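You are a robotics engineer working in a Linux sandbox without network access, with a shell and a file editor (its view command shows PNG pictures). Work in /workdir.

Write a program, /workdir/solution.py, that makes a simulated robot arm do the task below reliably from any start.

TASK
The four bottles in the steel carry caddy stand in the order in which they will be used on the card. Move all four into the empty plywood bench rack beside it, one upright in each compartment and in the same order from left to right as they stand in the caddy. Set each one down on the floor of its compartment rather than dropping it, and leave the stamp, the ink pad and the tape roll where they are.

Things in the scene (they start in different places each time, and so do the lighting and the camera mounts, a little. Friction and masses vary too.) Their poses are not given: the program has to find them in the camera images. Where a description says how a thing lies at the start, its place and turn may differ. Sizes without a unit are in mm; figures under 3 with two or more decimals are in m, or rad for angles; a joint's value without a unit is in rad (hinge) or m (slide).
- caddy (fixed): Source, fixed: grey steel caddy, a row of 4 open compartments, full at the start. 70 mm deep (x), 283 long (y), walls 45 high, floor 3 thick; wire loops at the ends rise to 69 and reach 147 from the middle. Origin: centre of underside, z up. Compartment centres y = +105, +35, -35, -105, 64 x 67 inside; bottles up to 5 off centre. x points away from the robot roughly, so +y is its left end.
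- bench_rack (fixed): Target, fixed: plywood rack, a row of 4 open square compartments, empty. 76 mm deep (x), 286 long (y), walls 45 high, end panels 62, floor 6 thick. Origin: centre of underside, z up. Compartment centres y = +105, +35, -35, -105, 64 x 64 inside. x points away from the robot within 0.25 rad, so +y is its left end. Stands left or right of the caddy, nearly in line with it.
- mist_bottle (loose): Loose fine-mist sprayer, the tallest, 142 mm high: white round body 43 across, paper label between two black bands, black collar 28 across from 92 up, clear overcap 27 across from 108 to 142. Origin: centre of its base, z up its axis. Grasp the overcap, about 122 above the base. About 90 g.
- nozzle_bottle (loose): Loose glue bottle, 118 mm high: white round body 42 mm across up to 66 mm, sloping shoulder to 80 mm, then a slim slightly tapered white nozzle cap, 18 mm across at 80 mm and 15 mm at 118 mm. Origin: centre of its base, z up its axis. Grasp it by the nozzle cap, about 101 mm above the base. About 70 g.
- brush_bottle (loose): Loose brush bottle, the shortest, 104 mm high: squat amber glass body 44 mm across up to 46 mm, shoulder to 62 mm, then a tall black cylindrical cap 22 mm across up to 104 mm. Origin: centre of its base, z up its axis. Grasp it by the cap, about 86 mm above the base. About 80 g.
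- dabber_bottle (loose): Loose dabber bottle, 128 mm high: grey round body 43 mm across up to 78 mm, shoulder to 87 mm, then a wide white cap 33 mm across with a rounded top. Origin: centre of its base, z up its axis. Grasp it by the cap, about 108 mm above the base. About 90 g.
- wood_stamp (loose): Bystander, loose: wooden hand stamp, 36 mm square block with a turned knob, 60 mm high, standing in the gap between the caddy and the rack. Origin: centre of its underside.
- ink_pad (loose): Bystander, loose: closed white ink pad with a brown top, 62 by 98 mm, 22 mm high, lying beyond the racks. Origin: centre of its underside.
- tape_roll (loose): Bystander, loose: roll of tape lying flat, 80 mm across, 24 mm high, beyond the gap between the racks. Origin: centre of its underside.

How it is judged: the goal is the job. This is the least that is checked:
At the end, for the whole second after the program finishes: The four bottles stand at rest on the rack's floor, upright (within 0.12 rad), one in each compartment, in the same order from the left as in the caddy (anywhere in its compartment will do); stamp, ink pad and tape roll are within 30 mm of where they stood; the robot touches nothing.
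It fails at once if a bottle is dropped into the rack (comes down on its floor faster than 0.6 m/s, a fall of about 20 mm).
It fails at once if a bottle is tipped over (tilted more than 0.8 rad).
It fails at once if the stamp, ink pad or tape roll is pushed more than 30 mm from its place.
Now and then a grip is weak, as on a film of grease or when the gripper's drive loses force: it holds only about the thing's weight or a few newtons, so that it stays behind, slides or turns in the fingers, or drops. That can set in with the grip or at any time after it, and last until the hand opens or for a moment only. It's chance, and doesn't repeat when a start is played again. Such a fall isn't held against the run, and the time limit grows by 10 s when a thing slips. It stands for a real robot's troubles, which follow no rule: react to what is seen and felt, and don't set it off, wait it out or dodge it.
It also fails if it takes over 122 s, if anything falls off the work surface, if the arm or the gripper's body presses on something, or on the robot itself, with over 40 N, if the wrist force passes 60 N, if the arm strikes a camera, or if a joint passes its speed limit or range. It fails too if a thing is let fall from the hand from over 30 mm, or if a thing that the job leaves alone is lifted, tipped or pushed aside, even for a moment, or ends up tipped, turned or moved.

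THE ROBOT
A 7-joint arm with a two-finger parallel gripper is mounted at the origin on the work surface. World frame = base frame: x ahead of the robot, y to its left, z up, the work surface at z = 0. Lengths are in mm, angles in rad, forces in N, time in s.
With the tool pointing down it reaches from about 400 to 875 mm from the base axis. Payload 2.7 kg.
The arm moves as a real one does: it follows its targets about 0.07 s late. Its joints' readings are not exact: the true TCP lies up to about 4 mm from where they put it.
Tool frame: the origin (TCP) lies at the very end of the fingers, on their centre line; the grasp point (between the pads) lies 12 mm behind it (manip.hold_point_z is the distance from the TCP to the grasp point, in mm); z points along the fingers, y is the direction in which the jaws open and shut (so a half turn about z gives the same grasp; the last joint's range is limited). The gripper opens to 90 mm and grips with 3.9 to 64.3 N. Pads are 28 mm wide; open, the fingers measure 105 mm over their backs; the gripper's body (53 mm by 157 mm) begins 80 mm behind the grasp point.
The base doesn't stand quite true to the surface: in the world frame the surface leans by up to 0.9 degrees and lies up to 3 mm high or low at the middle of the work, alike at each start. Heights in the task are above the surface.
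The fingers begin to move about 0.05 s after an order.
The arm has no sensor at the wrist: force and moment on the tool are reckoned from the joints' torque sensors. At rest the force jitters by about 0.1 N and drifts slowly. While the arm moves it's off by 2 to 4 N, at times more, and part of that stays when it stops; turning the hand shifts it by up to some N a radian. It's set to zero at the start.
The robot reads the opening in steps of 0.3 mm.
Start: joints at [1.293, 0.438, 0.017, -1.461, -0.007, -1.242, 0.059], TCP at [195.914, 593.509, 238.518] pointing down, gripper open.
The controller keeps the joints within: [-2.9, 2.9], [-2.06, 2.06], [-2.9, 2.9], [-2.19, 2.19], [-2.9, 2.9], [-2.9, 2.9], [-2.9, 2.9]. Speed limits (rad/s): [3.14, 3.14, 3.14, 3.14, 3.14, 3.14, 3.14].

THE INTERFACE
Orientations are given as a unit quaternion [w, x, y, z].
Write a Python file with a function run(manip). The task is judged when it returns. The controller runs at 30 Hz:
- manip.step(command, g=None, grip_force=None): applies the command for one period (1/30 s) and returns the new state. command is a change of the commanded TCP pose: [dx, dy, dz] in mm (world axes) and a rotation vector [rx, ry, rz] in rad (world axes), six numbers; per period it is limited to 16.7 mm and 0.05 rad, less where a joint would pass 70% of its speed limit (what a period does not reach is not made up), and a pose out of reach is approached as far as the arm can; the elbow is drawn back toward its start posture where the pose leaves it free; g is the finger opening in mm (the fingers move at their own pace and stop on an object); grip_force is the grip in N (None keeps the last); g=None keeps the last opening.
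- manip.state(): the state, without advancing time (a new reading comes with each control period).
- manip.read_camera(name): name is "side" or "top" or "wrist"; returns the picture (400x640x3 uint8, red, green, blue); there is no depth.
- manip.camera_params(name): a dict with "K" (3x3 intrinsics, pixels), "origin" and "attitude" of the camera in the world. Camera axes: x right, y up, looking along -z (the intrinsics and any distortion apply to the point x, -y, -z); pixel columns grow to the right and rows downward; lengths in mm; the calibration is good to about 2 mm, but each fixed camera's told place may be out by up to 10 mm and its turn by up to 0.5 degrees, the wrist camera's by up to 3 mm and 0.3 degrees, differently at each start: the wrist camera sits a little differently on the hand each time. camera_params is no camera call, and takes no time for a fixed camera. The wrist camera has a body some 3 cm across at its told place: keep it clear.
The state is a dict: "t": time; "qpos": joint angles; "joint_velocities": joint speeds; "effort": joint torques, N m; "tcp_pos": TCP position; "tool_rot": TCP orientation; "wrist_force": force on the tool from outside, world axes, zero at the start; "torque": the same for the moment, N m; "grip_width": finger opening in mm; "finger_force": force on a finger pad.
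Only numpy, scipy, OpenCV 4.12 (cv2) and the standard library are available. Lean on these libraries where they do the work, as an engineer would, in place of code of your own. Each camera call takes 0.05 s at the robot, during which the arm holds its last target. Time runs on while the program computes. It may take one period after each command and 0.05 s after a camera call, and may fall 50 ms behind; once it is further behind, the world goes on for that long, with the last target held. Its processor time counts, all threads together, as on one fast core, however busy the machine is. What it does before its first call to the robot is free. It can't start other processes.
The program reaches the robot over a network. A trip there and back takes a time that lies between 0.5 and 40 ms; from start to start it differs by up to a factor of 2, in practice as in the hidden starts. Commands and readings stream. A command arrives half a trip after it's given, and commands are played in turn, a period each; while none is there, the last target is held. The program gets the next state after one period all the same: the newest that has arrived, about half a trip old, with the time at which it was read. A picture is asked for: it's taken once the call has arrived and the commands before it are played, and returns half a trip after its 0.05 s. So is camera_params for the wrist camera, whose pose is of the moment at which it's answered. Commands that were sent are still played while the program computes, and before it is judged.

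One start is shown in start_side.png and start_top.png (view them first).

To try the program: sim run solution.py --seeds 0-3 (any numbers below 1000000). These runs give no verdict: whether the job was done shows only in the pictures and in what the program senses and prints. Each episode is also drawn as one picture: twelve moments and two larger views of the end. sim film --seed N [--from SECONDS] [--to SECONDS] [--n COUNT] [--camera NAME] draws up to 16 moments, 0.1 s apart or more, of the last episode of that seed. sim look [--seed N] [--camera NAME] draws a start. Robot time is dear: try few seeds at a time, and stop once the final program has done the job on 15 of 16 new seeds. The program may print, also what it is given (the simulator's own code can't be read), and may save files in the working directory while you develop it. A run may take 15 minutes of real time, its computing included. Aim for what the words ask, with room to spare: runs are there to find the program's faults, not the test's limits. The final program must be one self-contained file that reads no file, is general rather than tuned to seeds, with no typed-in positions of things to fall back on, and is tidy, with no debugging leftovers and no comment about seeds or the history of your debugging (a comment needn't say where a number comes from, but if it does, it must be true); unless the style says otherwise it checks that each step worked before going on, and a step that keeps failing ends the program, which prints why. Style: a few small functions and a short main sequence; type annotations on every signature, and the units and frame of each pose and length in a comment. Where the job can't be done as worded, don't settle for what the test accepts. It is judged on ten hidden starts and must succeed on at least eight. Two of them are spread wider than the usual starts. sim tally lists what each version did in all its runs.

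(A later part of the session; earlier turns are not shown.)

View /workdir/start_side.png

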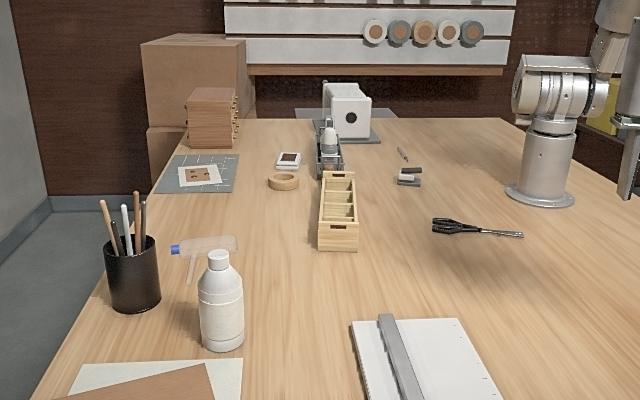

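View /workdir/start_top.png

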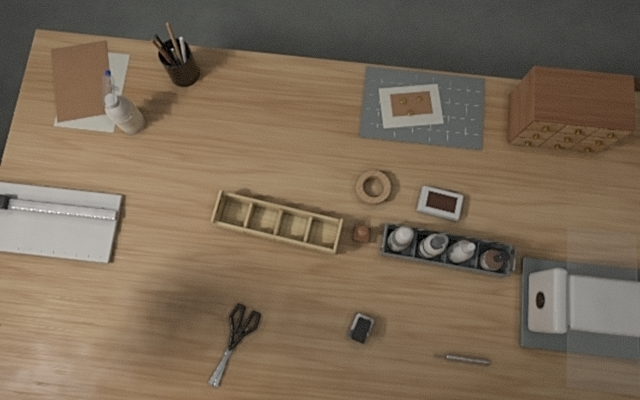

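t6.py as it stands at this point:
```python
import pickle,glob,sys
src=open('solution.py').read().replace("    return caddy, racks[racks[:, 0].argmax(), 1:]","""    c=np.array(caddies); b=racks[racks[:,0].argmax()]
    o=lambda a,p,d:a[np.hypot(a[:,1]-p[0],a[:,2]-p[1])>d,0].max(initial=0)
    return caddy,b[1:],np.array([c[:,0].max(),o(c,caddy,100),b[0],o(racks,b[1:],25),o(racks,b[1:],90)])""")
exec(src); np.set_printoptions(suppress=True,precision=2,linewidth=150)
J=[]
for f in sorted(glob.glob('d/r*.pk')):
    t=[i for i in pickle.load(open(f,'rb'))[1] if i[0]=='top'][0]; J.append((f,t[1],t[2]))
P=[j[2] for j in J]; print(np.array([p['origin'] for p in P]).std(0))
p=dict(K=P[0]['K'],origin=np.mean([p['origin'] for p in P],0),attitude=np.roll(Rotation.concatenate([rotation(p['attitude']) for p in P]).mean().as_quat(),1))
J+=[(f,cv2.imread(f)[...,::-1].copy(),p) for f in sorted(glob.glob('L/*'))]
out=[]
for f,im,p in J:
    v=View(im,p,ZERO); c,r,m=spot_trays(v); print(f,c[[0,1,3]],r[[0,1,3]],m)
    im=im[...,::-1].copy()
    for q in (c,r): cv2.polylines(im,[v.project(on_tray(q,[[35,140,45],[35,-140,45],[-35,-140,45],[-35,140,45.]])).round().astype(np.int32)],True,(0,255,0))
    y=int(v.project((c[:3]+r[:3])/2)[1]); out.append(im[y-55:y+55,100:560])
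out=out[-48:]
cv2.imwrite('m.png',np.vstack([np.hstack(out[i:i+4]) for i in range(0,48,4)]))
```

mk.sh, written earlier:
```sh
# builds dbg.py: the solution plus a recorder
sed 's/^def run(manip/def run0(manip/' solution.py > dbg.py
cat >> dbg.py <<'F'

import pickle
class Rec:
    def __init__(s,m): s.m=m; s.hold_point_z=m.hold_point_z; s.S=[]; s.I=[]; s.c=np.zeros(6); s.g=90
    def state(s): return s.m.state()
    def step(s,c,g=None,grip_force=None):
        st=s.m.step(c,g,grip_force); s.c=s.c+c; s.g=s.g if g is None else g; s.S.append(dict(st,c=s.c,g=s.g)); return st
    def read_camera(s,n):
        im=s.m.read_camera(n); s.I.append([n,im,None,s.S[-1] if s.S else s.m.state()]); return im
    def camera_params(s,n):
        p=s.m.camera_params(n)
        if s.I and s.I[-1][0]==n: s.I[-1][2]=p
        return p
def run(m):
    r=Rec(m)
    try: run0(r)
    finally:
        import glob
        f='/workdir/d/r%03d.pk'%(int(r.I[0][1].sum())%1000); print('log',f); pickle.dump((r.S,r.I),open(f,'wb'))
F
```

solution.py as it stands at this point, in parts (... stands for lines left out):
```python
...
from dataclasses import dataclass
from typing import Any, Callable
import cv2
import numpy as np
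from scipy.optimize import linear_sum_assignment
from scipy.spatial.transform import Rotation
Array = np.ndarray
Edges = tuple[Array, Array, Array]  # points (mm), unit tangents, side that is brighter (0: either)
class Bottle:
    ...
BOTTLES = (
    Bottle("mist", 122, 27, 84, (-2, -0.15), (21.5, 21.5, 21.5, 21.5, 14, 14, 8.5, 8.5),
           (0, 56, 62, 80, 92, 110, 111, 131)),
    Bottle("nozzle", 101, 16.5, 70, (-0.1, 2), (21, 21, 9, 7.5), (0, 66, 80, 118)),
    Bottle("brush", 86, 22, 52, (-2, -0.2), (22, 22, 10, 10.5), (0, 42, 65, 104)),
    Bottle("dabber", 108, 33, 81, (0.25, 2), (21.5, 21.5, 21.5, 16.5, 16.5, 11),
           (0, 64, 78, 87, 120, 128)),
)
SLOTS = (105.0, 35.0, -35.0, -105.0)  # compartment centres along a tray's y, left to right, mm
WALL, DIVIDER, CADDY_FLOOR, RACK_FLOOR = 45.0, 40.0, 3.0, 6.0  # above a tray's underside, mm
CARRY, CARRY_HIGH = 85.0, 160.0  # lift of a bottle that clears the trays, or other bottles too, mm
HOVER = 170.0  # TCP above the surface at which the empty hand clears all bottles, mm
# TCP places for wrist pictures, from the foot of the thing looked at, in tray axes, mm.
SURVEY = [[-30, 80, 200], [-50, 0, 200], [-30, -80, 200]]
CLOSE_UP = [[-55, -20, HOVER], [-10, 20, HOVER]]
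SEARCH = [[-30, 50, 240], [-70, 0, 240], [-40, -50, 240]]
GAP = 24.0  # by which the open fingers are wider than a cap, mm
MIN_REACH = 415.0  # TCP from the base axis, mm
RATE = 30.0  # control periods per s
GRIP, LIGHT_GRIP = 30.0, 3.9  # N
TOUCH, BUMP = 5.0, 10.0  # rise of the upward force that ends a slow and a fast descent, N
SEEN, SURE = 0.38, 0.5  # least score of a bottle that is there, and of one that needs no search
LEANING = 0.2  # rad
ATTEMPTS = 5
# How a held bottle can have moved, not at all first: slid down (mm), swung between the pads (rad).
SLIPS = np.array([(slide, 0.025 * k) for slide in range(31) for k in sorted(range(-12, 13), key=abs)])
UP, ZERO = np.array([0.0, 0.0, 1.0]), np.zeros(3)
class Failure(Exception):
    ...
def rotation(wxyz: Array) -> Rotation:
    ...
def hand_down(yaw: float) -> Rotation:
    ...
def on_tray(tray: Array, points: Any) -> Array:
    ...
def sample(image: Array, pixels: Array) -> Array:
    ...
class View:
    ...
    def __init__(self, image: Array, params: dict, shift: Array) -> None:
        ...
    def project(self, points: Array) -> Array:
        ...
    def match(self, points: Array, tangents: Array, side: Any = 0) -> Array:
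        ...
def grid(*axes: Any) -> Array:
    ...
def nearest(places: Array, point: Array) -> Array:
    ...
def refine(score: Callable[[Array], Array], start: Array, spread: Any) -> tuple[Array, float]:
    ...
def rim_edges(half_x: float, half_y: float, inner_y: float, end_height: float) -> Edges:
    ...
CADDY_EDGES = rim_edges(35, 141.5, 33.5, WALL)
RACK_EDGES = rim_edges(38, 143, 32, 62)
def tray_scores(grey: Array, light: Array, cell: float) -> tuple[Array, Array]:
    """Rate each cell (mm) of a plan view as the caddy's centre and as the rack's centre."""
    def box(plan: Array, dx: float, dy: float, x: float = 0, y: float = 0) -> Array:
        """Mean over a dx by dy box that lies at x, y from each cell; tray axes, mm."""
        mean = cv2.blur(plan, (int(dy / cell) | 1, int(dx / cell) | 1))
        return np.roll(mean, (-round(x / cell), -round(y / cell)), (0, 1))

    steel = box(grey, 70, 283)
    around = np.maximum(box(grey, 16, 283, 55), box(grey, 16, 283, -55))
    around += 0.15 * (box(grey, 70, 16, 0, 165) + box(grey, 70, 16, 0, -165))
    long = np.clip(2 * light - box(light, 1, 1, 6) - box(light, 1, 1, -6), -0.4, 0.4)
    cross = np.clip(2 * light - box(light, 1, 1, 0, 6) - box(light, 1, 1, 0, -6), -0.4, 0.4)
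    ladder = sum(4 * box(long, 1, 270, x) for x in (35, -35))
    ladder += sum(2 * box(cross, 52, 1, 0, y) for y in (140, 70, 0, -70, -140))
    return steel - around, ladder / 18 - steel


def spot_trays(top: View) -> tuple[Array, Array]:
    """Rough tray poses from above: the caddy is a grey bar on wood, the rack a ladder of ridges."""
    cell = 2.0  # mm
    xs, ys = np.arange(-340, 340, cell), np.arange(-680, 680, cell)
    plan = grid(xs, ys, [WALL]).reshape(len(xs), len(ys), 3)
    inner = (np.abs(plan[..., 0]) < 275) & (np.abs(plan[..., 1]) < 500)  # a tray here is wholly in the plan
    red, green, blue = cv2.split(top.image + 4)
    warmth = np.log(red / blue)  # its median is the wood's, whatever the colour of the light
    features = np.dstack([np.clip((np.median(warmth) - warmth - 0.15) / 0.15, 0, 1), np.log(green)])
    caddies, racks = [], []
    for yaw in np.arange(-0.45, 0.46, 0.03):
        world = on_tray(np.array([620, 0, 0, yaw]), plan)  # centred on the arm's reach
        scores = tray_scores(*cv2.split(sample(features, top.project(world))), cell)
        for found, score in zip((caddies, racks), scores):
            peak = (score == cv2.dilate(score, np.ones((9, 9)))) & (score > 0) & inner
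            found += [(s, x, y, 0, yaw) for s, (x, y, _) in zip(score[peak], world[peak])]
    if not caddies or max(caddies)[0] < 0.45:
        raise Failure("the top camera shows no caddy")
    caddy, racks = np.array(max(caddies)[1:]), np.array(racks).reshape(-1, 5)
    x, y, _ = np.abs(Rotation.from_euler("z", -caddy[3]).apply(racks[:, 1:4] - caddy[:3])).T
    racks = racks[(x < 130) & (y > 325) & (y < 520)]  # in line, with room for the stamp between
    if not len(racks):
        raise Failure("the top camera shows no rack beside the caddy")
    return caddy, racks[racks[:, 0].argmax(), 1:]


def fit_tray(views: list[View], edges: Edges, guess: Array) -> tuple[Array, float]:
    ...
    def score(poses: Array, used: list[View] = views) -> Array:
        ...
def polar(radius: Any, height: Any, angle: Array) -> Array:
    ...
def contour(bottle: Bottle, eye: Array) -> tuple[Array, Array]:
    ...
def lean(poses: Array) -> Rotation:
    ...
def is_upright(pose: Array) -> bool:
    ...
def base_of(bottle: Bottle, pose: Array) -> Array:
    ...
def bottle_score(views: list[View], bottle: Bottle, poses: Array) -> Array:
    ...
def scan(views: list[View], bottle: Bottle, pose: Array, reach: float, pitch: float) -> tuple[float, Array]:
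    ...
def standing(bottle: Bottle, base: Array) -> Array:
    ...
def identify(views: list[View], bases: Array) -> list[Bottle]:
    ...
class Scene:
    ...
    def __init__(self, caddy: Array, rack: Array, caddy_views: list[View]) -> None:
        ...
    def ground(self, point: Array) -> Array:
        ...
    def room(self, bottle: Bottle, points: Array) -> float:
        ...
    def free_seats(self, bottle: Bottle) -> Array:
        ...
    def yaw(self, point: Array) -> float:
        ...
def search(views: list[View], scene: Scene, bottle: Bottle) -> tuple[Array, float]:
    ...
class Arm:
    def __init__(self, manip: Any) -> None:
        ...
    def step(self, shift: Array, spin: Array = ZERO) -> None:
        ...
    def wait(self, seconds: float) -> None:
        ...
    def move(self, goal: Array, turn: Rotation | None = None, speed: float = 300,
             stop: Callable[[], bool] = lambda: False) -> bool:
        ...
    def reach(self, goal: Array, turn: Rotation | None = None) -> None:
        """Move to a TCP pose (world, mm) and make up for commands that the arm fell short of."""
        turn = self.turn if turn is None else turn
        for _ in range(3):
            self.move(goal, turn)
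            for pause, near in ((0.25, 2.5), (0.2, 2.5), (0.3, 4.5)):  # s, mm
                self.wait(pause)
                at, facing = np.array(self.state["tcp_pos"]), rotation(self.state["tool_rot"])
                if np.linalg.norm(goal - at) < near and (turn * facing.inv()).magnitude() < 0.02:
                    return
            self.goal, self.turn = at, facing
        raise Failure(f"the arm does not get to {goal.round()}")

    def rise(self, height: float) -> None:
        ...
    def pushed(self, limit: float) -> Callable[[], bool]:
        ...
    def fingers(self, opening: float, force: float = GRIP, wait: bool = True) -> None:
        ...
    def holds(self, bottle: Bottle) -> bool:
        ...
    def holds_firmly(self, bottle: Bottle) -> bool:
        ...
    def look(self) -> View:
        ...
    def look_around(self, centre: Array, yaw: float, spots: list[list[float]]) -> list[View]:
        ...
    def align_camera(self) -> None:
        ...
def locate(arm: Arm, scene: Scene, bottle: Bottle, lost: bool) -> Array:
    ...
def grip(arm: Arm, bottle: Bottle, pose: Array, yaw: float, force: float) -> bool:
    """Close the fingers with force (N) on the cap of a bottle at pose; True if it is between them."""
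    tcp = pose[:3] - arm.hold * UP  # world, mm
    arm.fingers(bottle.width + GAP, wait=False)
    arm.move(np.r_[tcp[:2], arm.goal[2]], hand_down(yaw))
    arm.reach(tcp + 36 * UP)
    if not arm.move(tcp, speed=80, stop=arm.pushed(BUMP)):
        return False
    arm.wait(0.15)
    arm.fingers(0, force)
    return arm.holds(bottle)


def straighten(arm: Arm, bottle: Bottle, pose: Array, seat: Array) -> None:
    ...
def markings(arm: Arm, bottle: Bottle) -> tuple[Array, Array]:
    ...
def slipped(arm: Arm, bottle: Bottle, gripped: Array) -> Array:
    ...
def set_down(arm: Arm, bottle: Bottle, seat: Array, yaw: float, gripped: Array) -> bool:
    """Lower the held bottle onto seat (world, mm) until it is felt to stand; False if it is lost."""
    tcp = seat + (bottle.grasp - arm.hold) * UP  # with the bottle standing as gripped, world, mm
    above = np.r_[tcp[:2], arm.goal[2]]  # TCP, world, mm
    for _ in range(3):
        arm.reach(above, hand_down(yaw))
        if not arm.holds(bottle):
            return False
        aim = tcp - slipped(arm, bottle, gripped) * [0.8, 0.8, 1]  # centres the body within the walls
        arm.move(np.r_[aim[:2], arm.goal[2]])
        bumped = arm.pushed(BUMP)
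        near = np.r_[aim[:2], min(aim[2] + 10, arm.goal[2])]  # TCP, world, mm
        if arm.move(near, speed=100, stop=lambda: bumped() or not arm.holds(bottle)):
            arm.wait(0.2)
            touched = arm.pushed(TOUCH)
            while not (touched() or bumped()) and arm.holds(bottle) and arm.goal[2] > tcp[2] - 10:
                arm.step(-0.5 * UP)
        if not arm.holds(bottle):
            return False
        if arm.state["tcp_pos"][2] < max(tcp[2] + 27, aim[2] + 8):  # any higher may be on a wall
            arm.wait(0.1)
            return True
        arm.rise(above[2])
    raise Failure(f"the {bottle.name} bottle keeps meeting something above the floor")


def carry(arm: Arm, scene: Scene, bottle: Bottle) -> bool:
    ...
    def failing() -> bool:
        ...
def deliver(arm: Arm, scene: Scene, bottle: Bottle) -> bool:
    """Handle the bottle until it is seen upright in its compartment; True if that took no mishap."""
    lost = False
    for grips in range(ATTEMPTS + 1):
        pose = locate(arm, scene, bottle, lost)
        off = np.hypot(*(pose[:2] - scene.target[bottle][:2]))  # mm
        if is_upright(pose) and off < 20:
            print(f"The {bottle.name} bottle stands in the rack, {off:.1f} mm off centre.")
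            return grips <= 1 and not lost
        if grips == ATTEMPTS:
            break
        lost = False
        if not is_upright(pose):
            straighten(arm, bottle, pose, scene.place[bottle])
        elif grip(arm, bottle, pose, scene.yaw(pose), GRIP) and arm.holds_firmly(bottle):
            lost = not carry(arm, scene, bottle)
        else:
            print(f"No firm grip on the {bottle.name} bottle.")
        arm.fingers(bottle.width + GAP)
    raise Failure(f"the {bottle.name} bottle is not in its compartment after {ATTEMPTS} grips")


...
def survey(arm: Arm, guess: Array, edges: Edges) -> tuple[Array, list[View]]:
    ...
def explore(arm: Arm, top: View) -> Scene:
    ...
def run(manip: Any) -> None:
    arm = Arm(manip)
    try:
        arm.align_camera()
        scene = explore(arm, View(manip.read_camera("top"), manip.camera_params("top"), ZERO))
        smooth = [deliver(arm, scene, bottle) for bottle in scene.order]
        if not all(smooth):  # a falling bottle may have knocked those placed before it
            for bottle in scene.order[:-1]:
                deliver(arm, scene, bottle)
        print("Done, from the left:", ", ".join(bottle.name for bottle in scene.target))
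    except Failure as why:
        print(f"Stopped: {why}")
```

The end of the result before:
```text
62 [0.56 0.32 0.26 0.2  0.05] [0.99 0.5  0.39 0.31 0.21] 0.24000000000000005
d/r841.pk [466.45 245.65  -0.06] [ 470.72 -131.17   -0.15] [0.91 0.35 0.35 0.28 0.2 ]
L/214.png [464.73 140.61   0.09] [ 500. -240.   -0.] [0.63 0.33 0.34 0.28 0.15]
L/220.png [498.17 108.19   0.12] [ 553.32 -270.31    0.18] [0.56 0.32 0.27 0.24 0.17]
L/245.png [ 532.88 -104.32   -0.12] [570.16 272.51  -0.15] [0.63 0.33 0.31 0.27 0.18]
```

```bash
cd /workdir; python3 - <<'E'
from solution import *
for s in (214,220,245,207):
    v=cv2.GaussianBlur(cv2.imread(f'L/{s}.png').astype(np.float32),(0,0),.9)+4; w=np.log(v[...,2]/v[...,0]); d=np.median(w)-w
    cv2.imwrite(f'g{s}.png',np.clip(d*400+100,0,255)[100:330])
cv2.imwrite('m.png',np.vstack([np.hstack([cv2.imread(f'g{s}.png') for s in r]) for r in ((214,220),(245,207))]))
E
```

View /workdir/m.png

```text
[ WARN:0@0.326] global loadsave.cpp:1063 imwrite_ Unsupported depth image for selected encoder is fallbacked to CV_8U.
```

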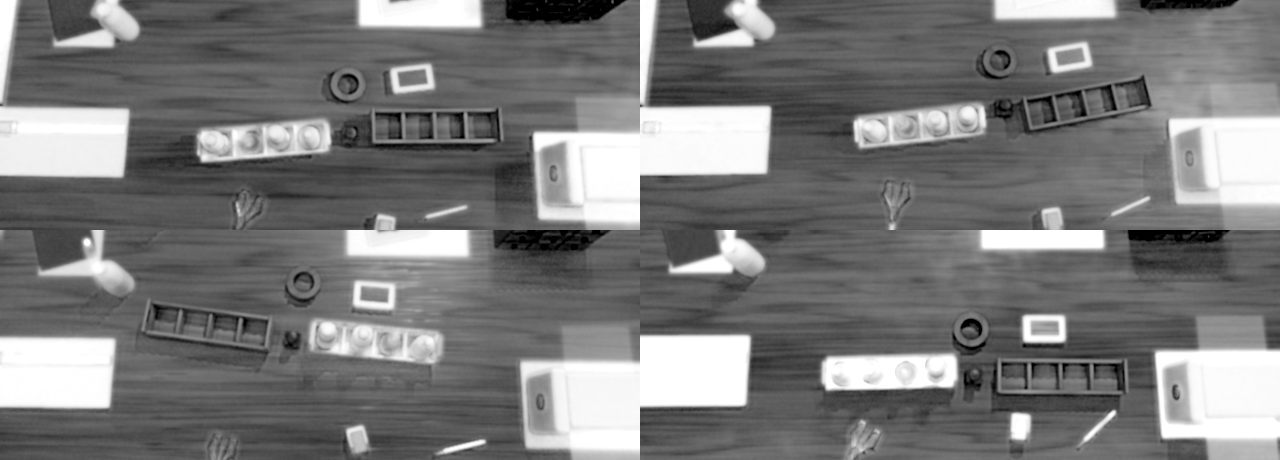

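```bash
cd /workdir; sed -i 's|warmth - 0.15) / 0.15|warmth - 0.06) / 0.14|' solution.py; python3 t6.py > o2.txt; python3 -c "
import numpy as np
L=lambda f,k:np.array([[float(x) for x in l.split('[')[k].strip('] \n').split()] for l in open(f) if l.count('[')==3])
m=L('o2.txt',3); print(len(m),m.min(0),m.max(0),(m[:,0]-m[:,1]).min(), abs(L('o.txt',1)-L('o2.txt',1)).max(0),abs(L('o.txt',2)-L('o2.txt',2)).max(0))"; sim run solution.py --seeds 300-305 | grep -v drawn
```

```text
62 [0.71 0.34 0.12 0.11 0.05] [1.   0.49 0.39 0.3  0.2 ] 0.30999999999999994 [6.73 5.93 0.03] [2.   4.   0.03]
seed 300: ran (92.02 s, 2.46 s of it while the program computed)
  peaks (forces smoothed over 0.04 s; joint_speed as a share of its limit): {'wrist_N': 16.77, 'joint_speed': 0.23}
  printed:
    The brush bottle stands in the rack, 1.1 mm off centre.
    The grip on the nozzle bottle gave in the lift.
    The nozzle bottle has slid 5 mm and swung -0.10 rad in the fingers.
    The nozzle bottle stands in the rack, 8.4 mm off centre.
    The mist bottle stands in the rack, 0.9 mm off centre.
    The dabber bottle stands in the rack, 0.6 mm off centre.
    The brush bottle stands in the rack, 1.2 mm off centre.
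    The nozzle bottle stands in the rack, 8.4 mm off centre.
    The mist bottle stands in the rack, 0.9 mm off centre.
    Done, from the left: brush, nozzle, mist, dabber
seed 301: ran (74.93 s, 1.96 s of it while the program computed)
  peaks (forces smoothed over 0.04 s; joint_speed as a share of its limit): {'wrist_N': 13.53, 'joint_speed': 0.24}
  printed:
    The nozzle bottle stands in the rack, 1.0 mm off centre.
    The brush bottle stands in the rack, 1.6 mm off centre.
    The dabber bottle stands in the rack, 0.9 mm off centre.
    The mist bottle stands in the rack, 0.2 mm off centre.
    Done, from the left: nozzle, brush, dabber, mist
seed 302: ran (73.58 s, 2.24 s of it while the program computed)
  peaks (forces smoothed over 0.04 s; joint_speed as a share of its limit): {'wrist_N': 18.77, 'joint_speed': 0.25}
  printed:
    The mist bottle stands in the rack, 1.5 mm off centre.
    The dabber bottle stands in the rack, 1.7 mm off centre.
    The nozzle bottle stands in the rack, 0.5 mm off centre.
    The brush bottle stands in the rack, 0.9 mm off centre.
    Done, from the left: mist, dabber, nozzle, brush
seed 303: ran (90.15 s, 4.28 s of it while the program computed)
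  peaks (forces smoothed over 0.04 s; joint_speed as a share of its limit): {'wrist_N': 14.63, 'joint_speed': 0.24}
  printed:
    The grip on the nozzle bottle gave in the lift.
    Searching for the nozzle bottle.
    The nozzle bottle stands in the rack, 0.3 mm off centre.
    The mist bottle stands in the rack, 1.5 mm off centre.
    The dabber bottle stands in the rack, 0.8 mm off centre.
    The brush bottle stands in the rack, 1.6 mm off centre.
    The nozzle bottle stands in the rack, 0.5 mm off centre.
    The mist bottle stands in the rack, 1.5 mm off centre.
    The dabber bottle stands in the rack, 1.0 mm off centre.
    Done, from the left: brush, dabber, mist, nozzle
seed 304: ran (74.24 s, 2.19 s of it while the program computed)
  peaks (forces smoothed over 0.04 s; joint_speed as a share of its limit): {'wrist_N': 21.12, 'joint_speed': 0.28}
  printed:
    The brush bottle stands in the rack, 1.0 mm off centre.
    The mist bottle stands in the rack, 0.4 mm off centre.
    The nozzle bottle stands in the rack, 0.7 mm off centre.
    The dabber bottle stands in the rack, 0.5 mm off centre.
    Done, from the left: brush, mist, nozzle, dabber
seed 305: ran (92.31 s, 2.44 s of it while the program computed)
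  peaks (forces smoothed over 0.04 s; joint_speed as a share of its limit): {'wrist_N': 15.83, 'joint_speed': 0.21}
  printed:
    The mist bottle stands in the rack, 0.9 mm off centre.
    The grip on the dabber bottle gave in the lift.
    The dabber bottle stands in the rack, 0.8 mm off centre.
    The brush bottle stands in the rack, 1.5 mm off centre.
    The nozzle bottle has slid 4 mm and swung 0.00 rad in the fingers.
    The nozzle bottle stands in the rack, 0.3 mm off centre.
    The mist bottle stands in the rack, 0.4 mm off centre.
    The dabber bottle stands in the rack, 0.9 mm off centre.
    The brush bottle stands in the rack, 0.8 mm off centre.
    Done, from the left: mist, dabber, brush, nozzle
6 run
```

```bash
cd /workdir; python3 - <<'E'
s=open('solution.py').read()
def R(a,b):
    global s
    assert a in s,a
    s=s.replace(a,b)
R("ladder / 18 - steel\n","ladder / 18 - np.maximum(steel - 0.6, 0)\n")
R("GRIP, LIGHT_GRIP = 30.0","GRIP, LIGHT_GRIP = 20.0")
R('''    for _ in range(3):
        arm.reach(above''','''    for trust in (0.0, 0.8, 0.8):  # a swing is hard to see, so it is made up for only after a blocked try
        arm.reach(above''')
R("* [0.8, 0.8, 1]  # centres the body within the walls","* [trust, trust, 1]  # TCP, world, mm")
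R("arm.move(near, speed=100,","arm.move(near, speed=70,")
R("arm.move(tcp, speed=80,","arm.move(tcp, speed=60,")
R('''True if that took no mishap."""
    lost = False''','''True if it fell on the way."""
    lost = fell = False''')
R("return grips <= 1 and not lost","return fell")
R("            lost = not carry(arm, scene, bottle)\n","            lost = not carry(arm, scene, bottle)\n            fell |= lost\n")
R("smooth = [deliver","falls = [deliver"); R("if not all(smooth):","if any(falls):")
open('solution.py','w').write(s)
E
python3 t6.py > o2.txt; python3 -c "
import numpy as np
L=lambda f,k:np.array([[float(x) for x in l.split('[')[k].strip('] \n').split()] for l in open(f) if l.count('[')==3])
m=L('o2.txt',3); print(len(m),m.min(0),m.max(0),(m[:,2]-m[:,4]).min(),abs(L('o.txt',2)-L('o2.txt',2)).max(0))"
sh mk.sh; python3 - <<'E'
s=open('/workdir/dbg.py').read()
s=s.replace("        arm.move(np.r_[aim[:2], arm.goal[2]])\n","        if trust==0 and bottle.name in('nozzle','dabber'): aim=aim+[-17,0,0]\n        print('try',bottle.name,trust,arm.state['t'])\n        arm.move(np.r_[aim[:2], arm.goal[2]])\n")
open('/workdir/rim.py','w').write(s)
E
sim run rim.py --seeds 220
```

```text
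62 [0.71 0.34 0.26 0.22 0.12] [1.   0.49 0.39 0.31 0.21] 0.09000000000000002 [2.   0.06 0.  ]
seed 220: ran (83.73 s, 2.22 s of it while the program computed)
  peaks (forces smoothed over 0.04 s; joint_speed as a share of its limit): {'wrist_N': 29.58, 'joint_speed': 0.23}
  printed:
    try dabber 0.0 20.3667
    try dabber 0.8 23.35
    The dabber bottle stands in the rack, 1.9 mm off centre.
    try mist 0.0 40.3
    The mist bottle stands in the rack, 0.5 mm off centre.
    try brush 0.0 56.9083
    The brush bottle stands in the rack, 0.7 mm off centre.
    try nozzle 0.0 73.2417
    try nozzle 0.8 76.0167
    The nozzle bottle stands in the rack, 4.7 mm off centre.
    Done, from the left: nozzle, brush, mist, dabber
    log /workdir/d/r480.pk
seed 220 drawn, picture: /workdir/pics/film_34_220.png
1 run
```

```bash
cd /workdir; md5sum solution.py; sim run solution.py --seeds 400-407 | grep -v -e drawn -e printed | sed 's/(forces.*limit)//; s/bottle stands in the rack, //'
```

```text
6ed1ac7c968fc50c556b993acca473f2  solution.py
seed 400: ran (79.23 s, 2.2 s of it while the program computed)
  peaks : {'wrist_N': 13.83, 'joint_speed': 0.21}
    The nozzle 0.7 mm off centre.
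    The brush 0.2 mm off centre.
    The mist 0.4 mm off centre.
    The dabber 0.1 mm off centre.
    Done, from the left: nozzle, brush, mist, dabber
seed 401: ran (77.96 s, 2.2 s of it while the program computed)
  peaks : {'wrist_N': 15.0, 'joint_speed': 0.23}
    The nozzle 0.9 mm off centre.
    The dabber 0.9 mm off centre.
    The brush 0.5 mm off centre.
    The mist 1.4 mm off centre.
    Done, from the left: mist, brush, dabber, nozzle
seed 402: ran (78.56 s, 2.23 s of it while the program computed)
  peaks : {'wrist_N': 11.12, 'joint_speed': 0.19}
    The brush 0.6 mm off centre.
    The nozzle 0.7 mm off centre.
    The mist 0.6 mm off centre.
    The dabber 0.1 mm off centre.
    Done, from the left: brush, nozzle, mist, dabber
seed 403: ran (78.96 s, 2.28 s of it while the program computed)
  peaks : {'wrist_N': 13.25, 'joint_speed': 0.19}
    The mist 1.1 mm off centre.
    The brush 2.4 mm off centre.
    The nozzle 1.3 mm off centre.
    The dabber 0.5 mm off centre.
    Done, from the left: mist, brush, nozzle, dabber
seed 404: ran (76.91 s, 2.24 s of it while the program computed)
  peaks : {'wrist_N': 15.69, 'joint_speed': 0.21}
    The nozzle 0.5 mm off centre.
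    The brush 0.3 mm off centre.
    The dabber 1.0 mm off centre.
    The mist 1.5 mm off centre.
    Done, from the left: mist, dabber, brush, nozzle
seed 405: ran (76.69 s, 2.28 s of it while the program computed)
  peaks : {'wrist_N': 14.16, 'joint_speed': 0.22}
    The dabber 0.4 mm off centre.
    The mist 0.9 mm off centre.
    The brush 0.3 mm off centre.
    The nozzle 1.6 mm off centre.
    Done, from the left: nozzle, brush, mist, dabber
seed 406: ran (78.51 s, 2.17 s of it while the program computed)
  peaks : {'wrist_N': 16.61, 'joint_speed': 0.24}
    The nozzle 1.3 mm off centre.
    The brush 2.6 mm off centre.
    The mist 1.2 mm off centre.
    The dabber 0.7 mm off centre.
    Done, from the left: nozzle, brush, mist, dabber
seed 407: ran (77.82 s, 2.23 s of it while the program computed)
  peaks : {'wrist_N': 14.02, 'joint_speed': 0.23}
    The brush 2.4 mm off centre.
    The dabber 0.7 mm off centre.
    The mist 0.7 mm off centre.
    The nozzle 0.5 mm off centre.
    Done, from the left: brush, dabber, mist, nozzle
8 run
```

```bash
cd /workdir; sim run solution.py --seeds 408-415 | grep -v -e drawn -e printed | sed 's/(forces.*limit)//; s/bottle stands in the rack, //'
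mkdir -p F; for s in $(seq 400 415); do f=$(sim look --seed $s --camera top | awk '{print $2}'); mv $f F/$s.png; done
python3 - <<'E'
import cv2,glob,numpy as np
for h in (0,1):
  T=[]
  for s in range(400+8*h,408+8*h):
    a=cv2.imread(glob.glob(f'pics/film_*_{s}.png')[-1]); st=cv2.imread(f'F/{s}.png')
    e=a[675:1125]; st=cv2.resize(st,None,fx=1.125,fy=1.125)[:,60:660]
    r=np.hstack([st[130:340],e[130:340,600:],e[90:300,:600]]); cv2.putText(r,str(s),(3,20),0,.7,(0,0,255),2); T.append(r)
  cv2.imwrite(f'm{h}.png',np.vstack(T))
E
```

View /workdir/m0.png

View /workdir/m1.png

```text
seed 408: ran (77.73 s, 2.22 s of it while the program computed)
  peaks : {'wrist_N': 12.77, 'joint_speed': 0.2}
    The brush 1.1 mm off centre.
    The mist 0.7 mm off centre.
    The nozzle 1.1 mm off centre.
    The dabber 0.4 mm off centre.
    Done, from the left: dabber, nozzle, mist, brush
seed 409: ran (76.78 s, 2.05 s of it while the program computed)
  peaks : {'wrist_N': 14.79, 'joint_speed': 0.22}
    The dabber 0.9 mm off centre.
    The nozzle 1.1 mm off centre.
    The brush 0.6 mm off centre.
    The mist 0.9 mm off centre.
    Done, from the left: dabber, nozzle, brush, mist
seed 410: ran (76.14 s, 2.06 s of it while the program computed)
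  peaks : {'wrist_N': 16.78, 'joint_speed': 0.23}
    The mist 0.9 mm off centre.
    The nozzle 0.9 mm off centre.
    The brush 0.5 mm off centre.
    The dabber 0.7 mm off centre.
    Done, from the left: dabber, brush, nozzle, mist
seed 411: ran (76.06 s, 2.07 s of it while the program computed)
  peaks : {'wrist_N': 11.46, 'joint_speed': 0.21}
    The mist 0.5 mm off centre.
    The nozzle 0.6 mm off centre.
    The dabber 0.1 mm off centre.
    The brush 0.3 mm off centre.
    Done, from the left: brush, dabber, nozzle, mist
seed 412: ran (87.28 s, 2.14 s of it while the program computed)
  peaks : {'wrist_N': 11.81, 'joint_speed': 0.22}
    The mist 0.9 mm off centre.
    The brush 0.9 mm off centre.
    The grip on the nozzle bottle gave in the lift.
    The nozzle 0.3 mm off centre.
    The dabber 0.4 mm off centre.
    Done, from the left: mist, brush, nozzle, dabber
seed 413: ran (76.9 s, 2.26 s of it while the program computed)
  peaks : {'wrist_N': 16.32, 'joint_speed': 0.2}
    The mist 1.3 mm off centre.
    The dabber 1.5 mm off centre.
    The nozzle 0.3 mm off centre.
    The brush 0.6 mm off centre.
    Done, from the left: brush, nozzle, dabber, mist
seed 414: ran (78.49 s, 2.2 s of it while the program computed)
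  peaks : {'wrist_N': 10.91, 'joint_speed': 0.19}
    The brush 1.3 mm off centre.
    The mist 0.5 mm off centre.
    The nozzle 0.4 mm off centre.
    The dabber 0.1 mm off centre.
    Done, from the left: brush, mist, nozzle, dabber
seed 415: ran (82.79 s, 4.28 s of it while the program computed)
  peaks : {'wrist_N': 15.84, 'joint_speed': 0.24}
    The mist 0.9 mm off centre.
    The nozzle 0.8 mm off centre.
    Searching for the brush bottle.
    The brush 0.6 mm off centre.
    The dabber 0.8 mm off centre.
    Done, from the left: dabber, brush, nozzle, mist
8 run
```

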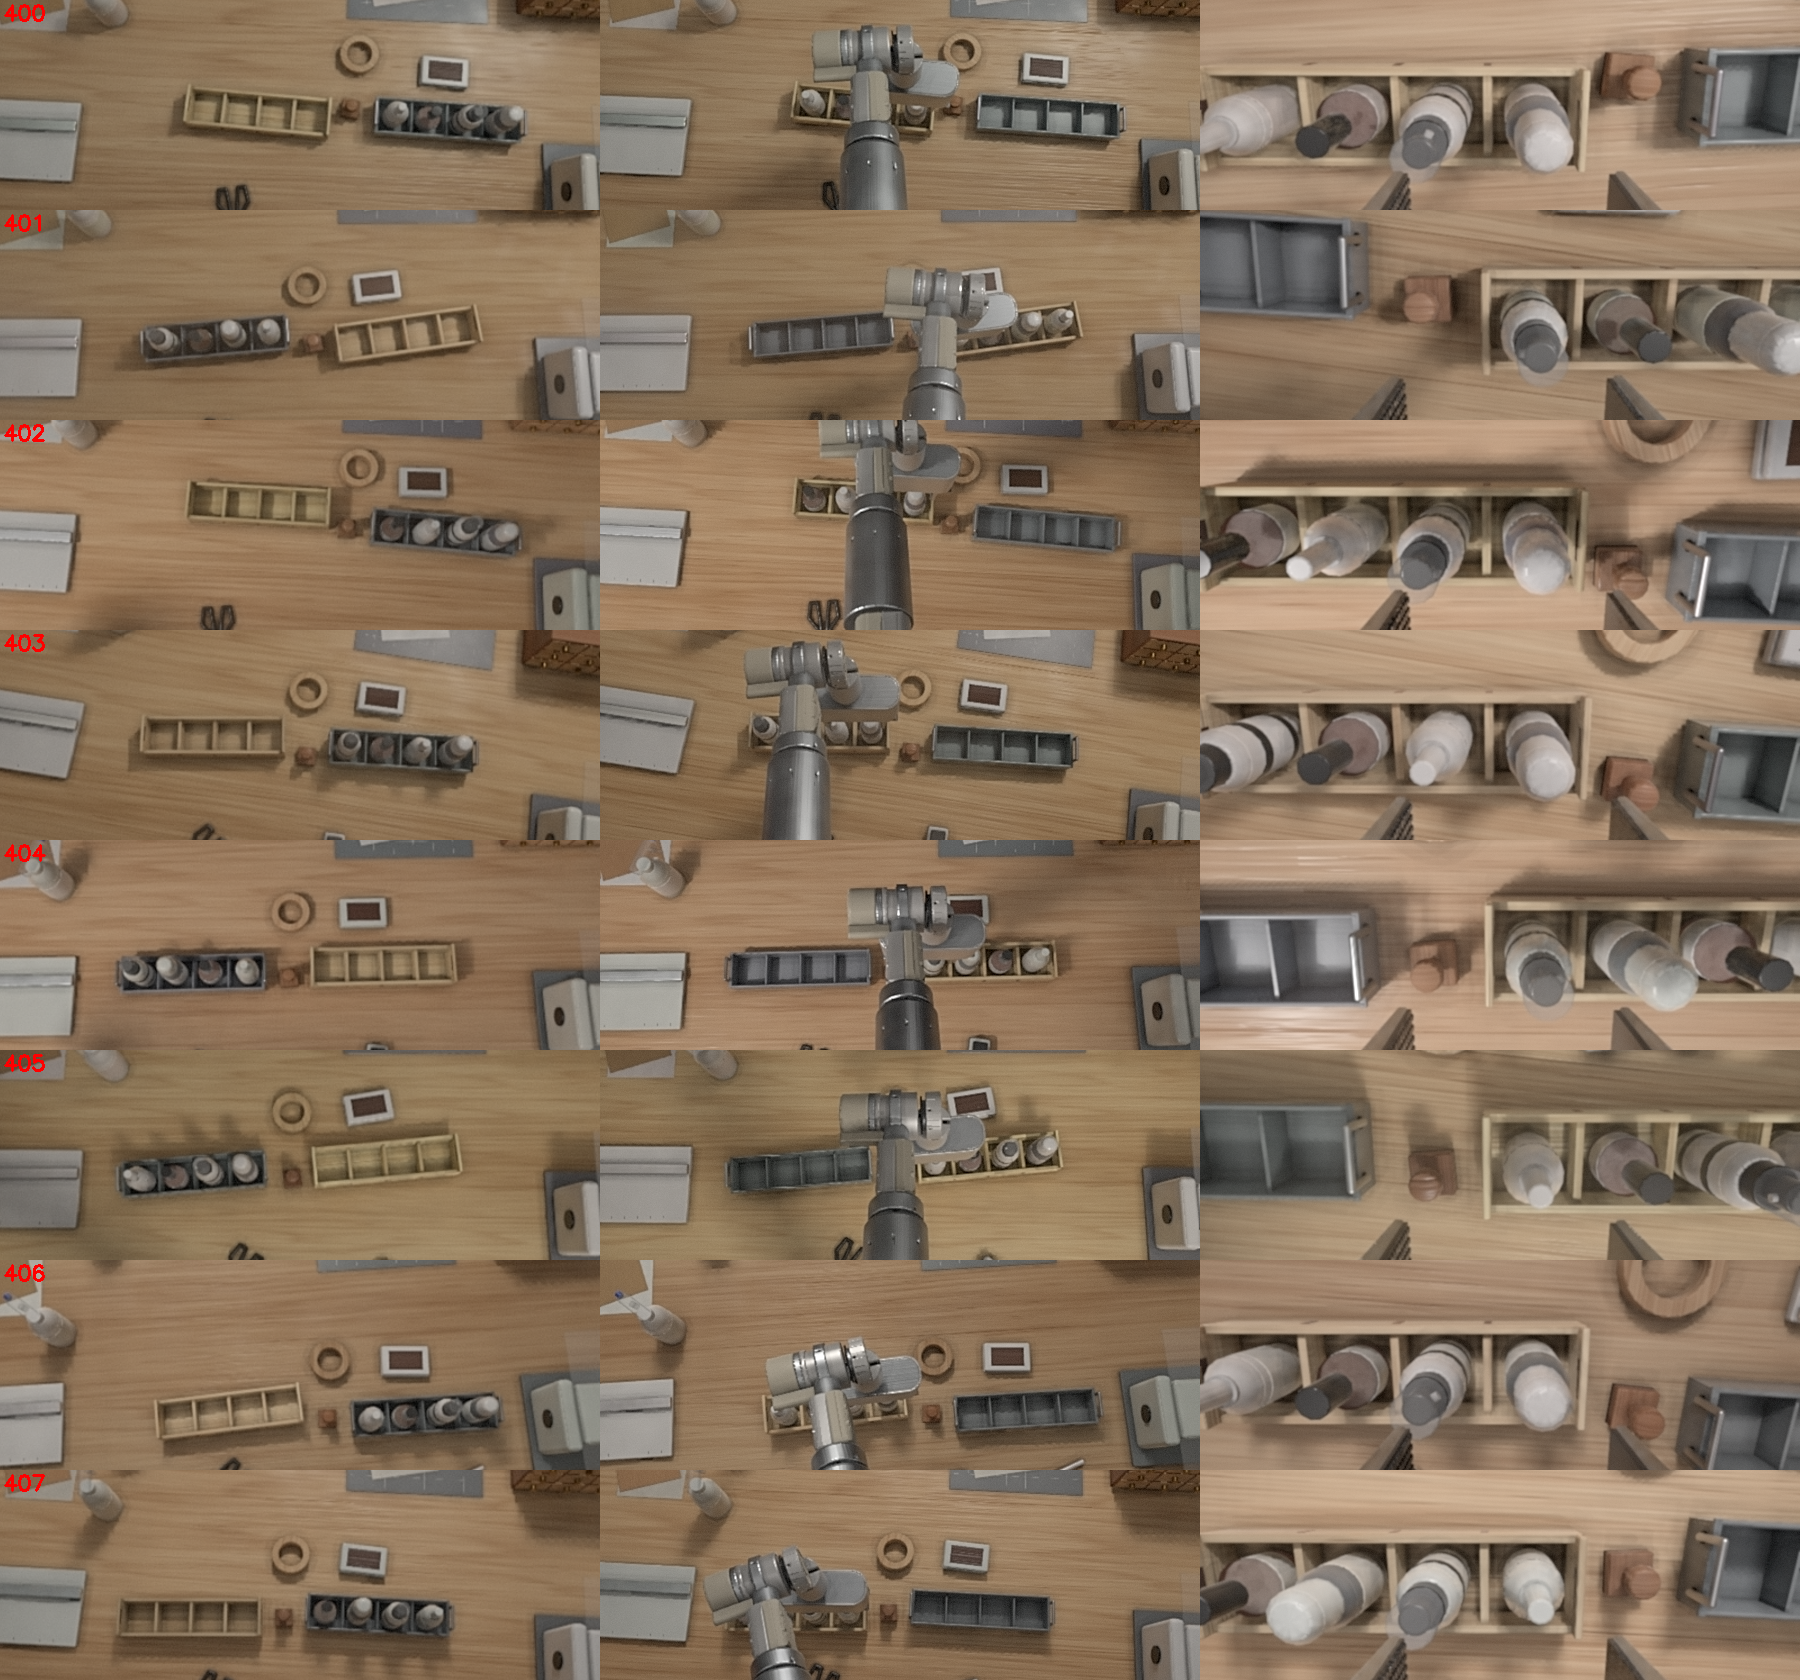

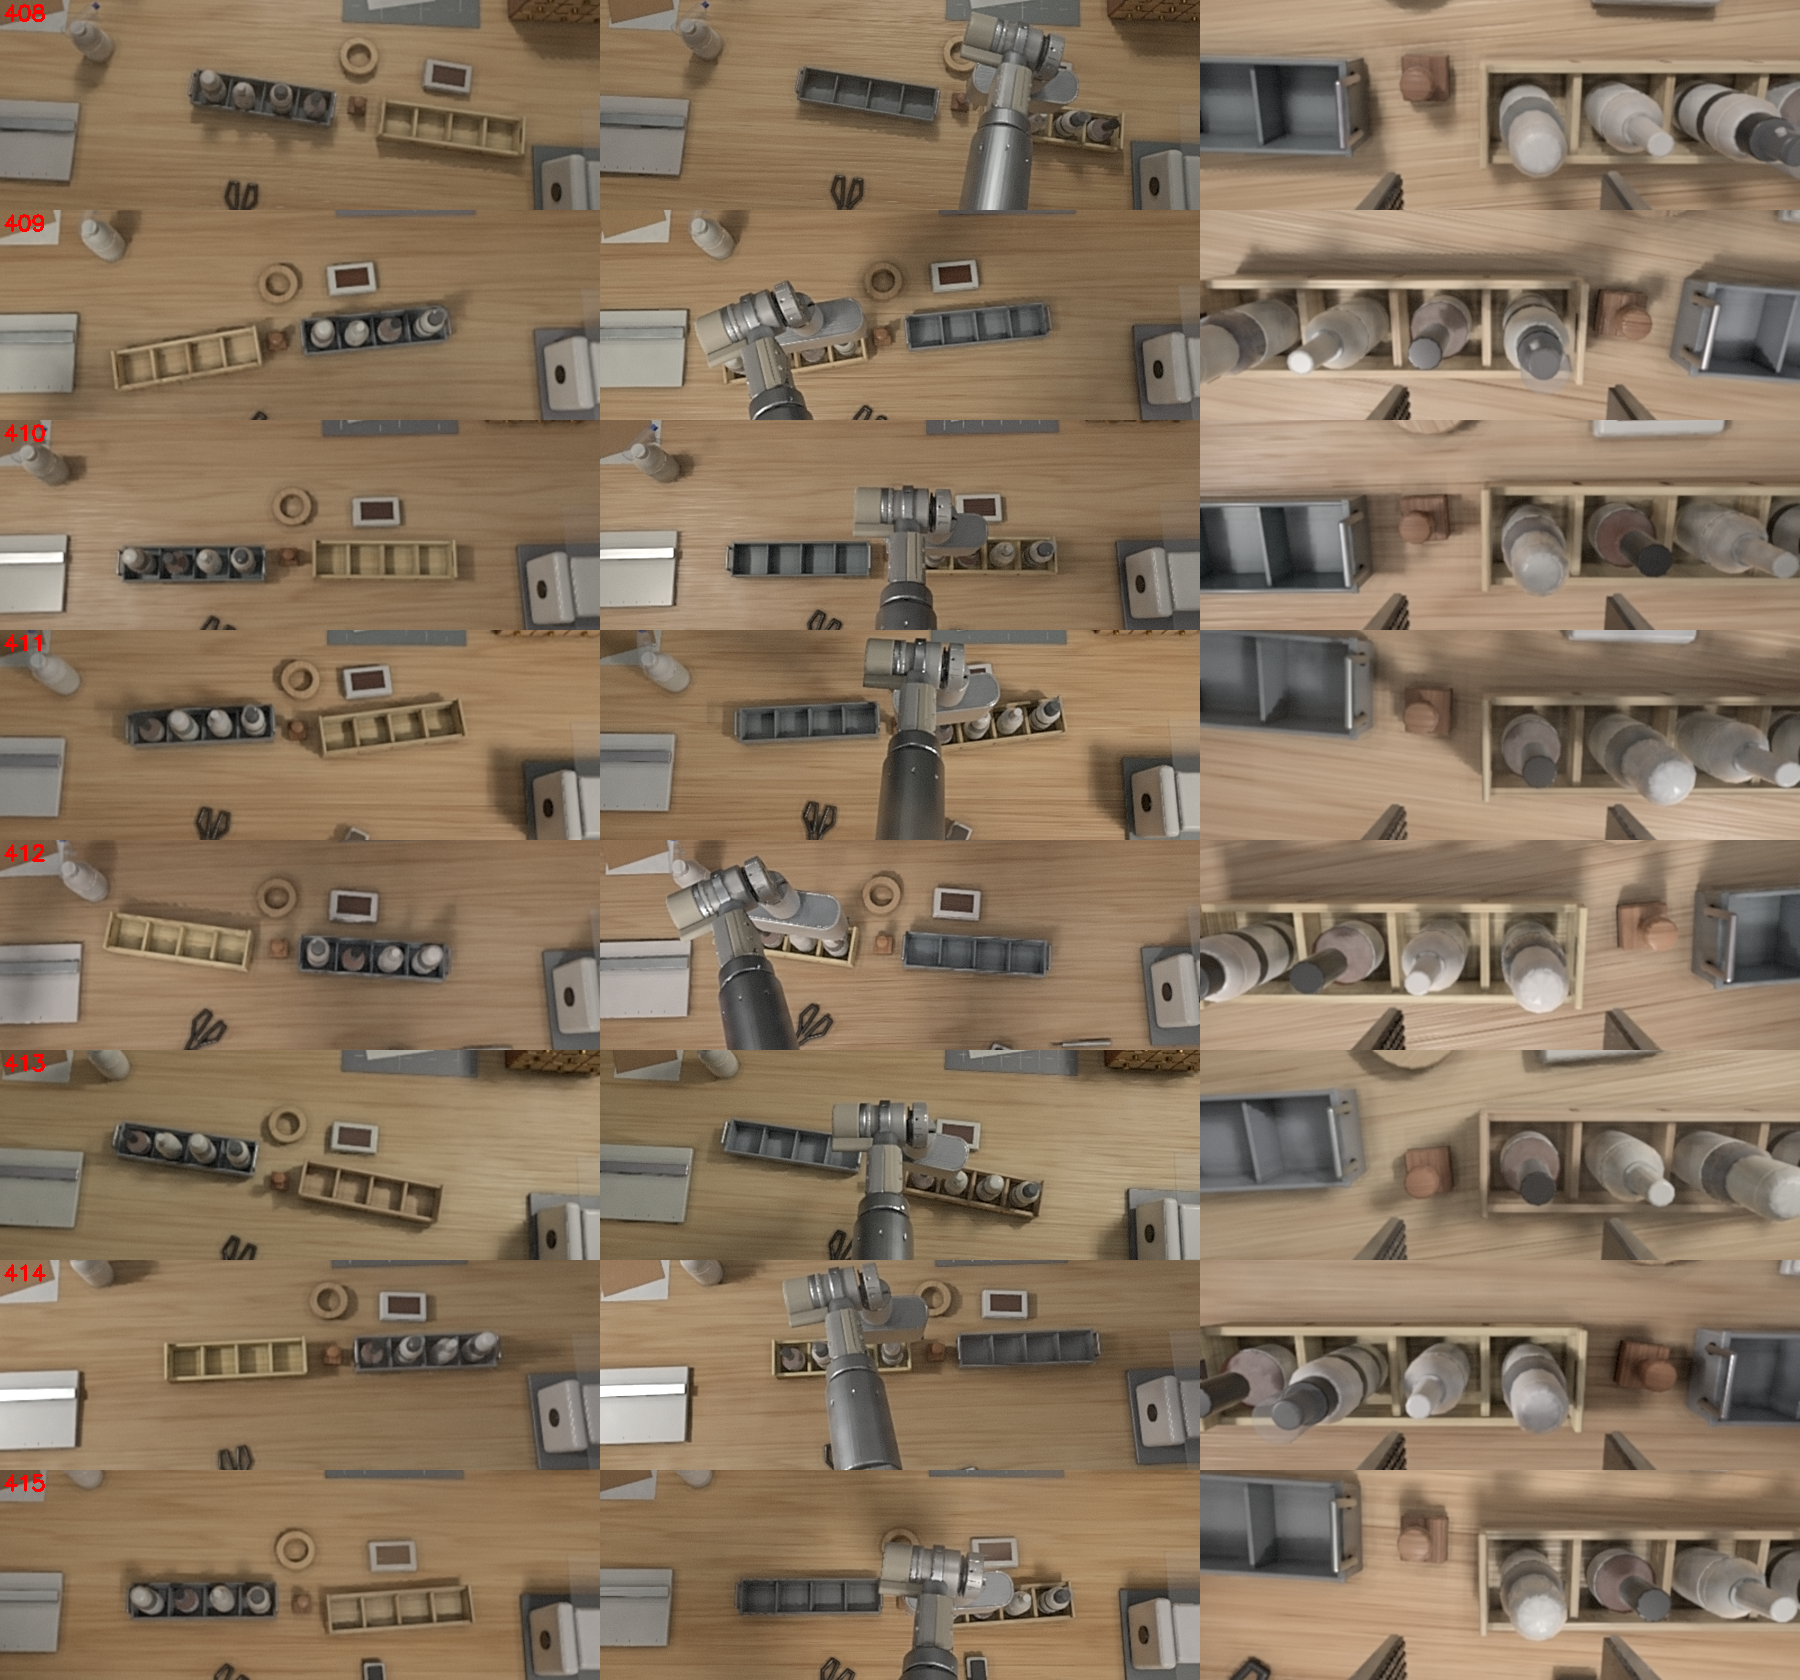

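```bash
cd /workdir; md5sum solution.py; grep -n -i -e seed -e 'open(' -e 'print("#' -e pickle solution.py; wc -l solution.py; sim tally | tail -30
```

```text
6ed1ac7c968fc50c556b993acca473f2  solution.py
639 solution.py
versions 1-3: 5 runs
version 4, dbg.py: 6 runs, on seeds 4-9; peak wrist force 18 N, highest fall 0 mm, largest shift of a thing to be left alone 0 mm
version 5, dbg.py: 2 runs, on seeds 9-10; peak wrist force 13 N, highest fall 32 mm, largest shift of a thing to be left alone 2 mm
version 6, lean.py: 1 runs, on seeds 11; peak wrist force 9 N, highest fall 2 mm, largest shift of a thing to be left alone 0 mm
version 7, dbg.py: 1 runs, on seeds 12; peak wrist force 2 N, highest fall 5 mm, largest shift of a thing to be left alone 0 mm
version 8, dbg.py: 1 runs, on seeds 12; peak wrist force 15 N, highest fall 50 mm, largest shift of a thing to be left alone 0 mm
version 9, dbg.py: 1 runs, on seeds 13; peak wrist force 2 N, highest fall 40 mm, largest shift of a thing to be left alone 0 mm
version 10, dbg.py: 2 runs, on seeds 9,13; peak wrist force 17 N, highest fall 46 mm, largest shift of a thing to be left alone 0 mm
version 11, solution.py: 6 runs, on seeds 100-105; peak wrist force 21 N, highest fall 0 mm, largest shift of a thing to be left alone 0 mm
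version 12, dbg.py: 2 runs, on seeds 102,104; peak wrist force 1 N, highest fall 0 mm, largest shift of a thing to be left alone 0 mm
version 13, solution.py: 6 runs, on seeds 300-305; peak wrist force 21 N, highest fall 0 mm, largest shift of a thing to be left alone 0 mm
version 14, rim.py: 1 runs, on seeds 220; peak wrist force 30 N, highest fall 0 mm, largest shift of a thing to be left alone 0 mm
version 15, solution.py as it stands: 16 runs, on seeds 400-415; peak wrist force 17 N, highest fall 0 mm, largest shift of a thing to be left alone 0 mm
```

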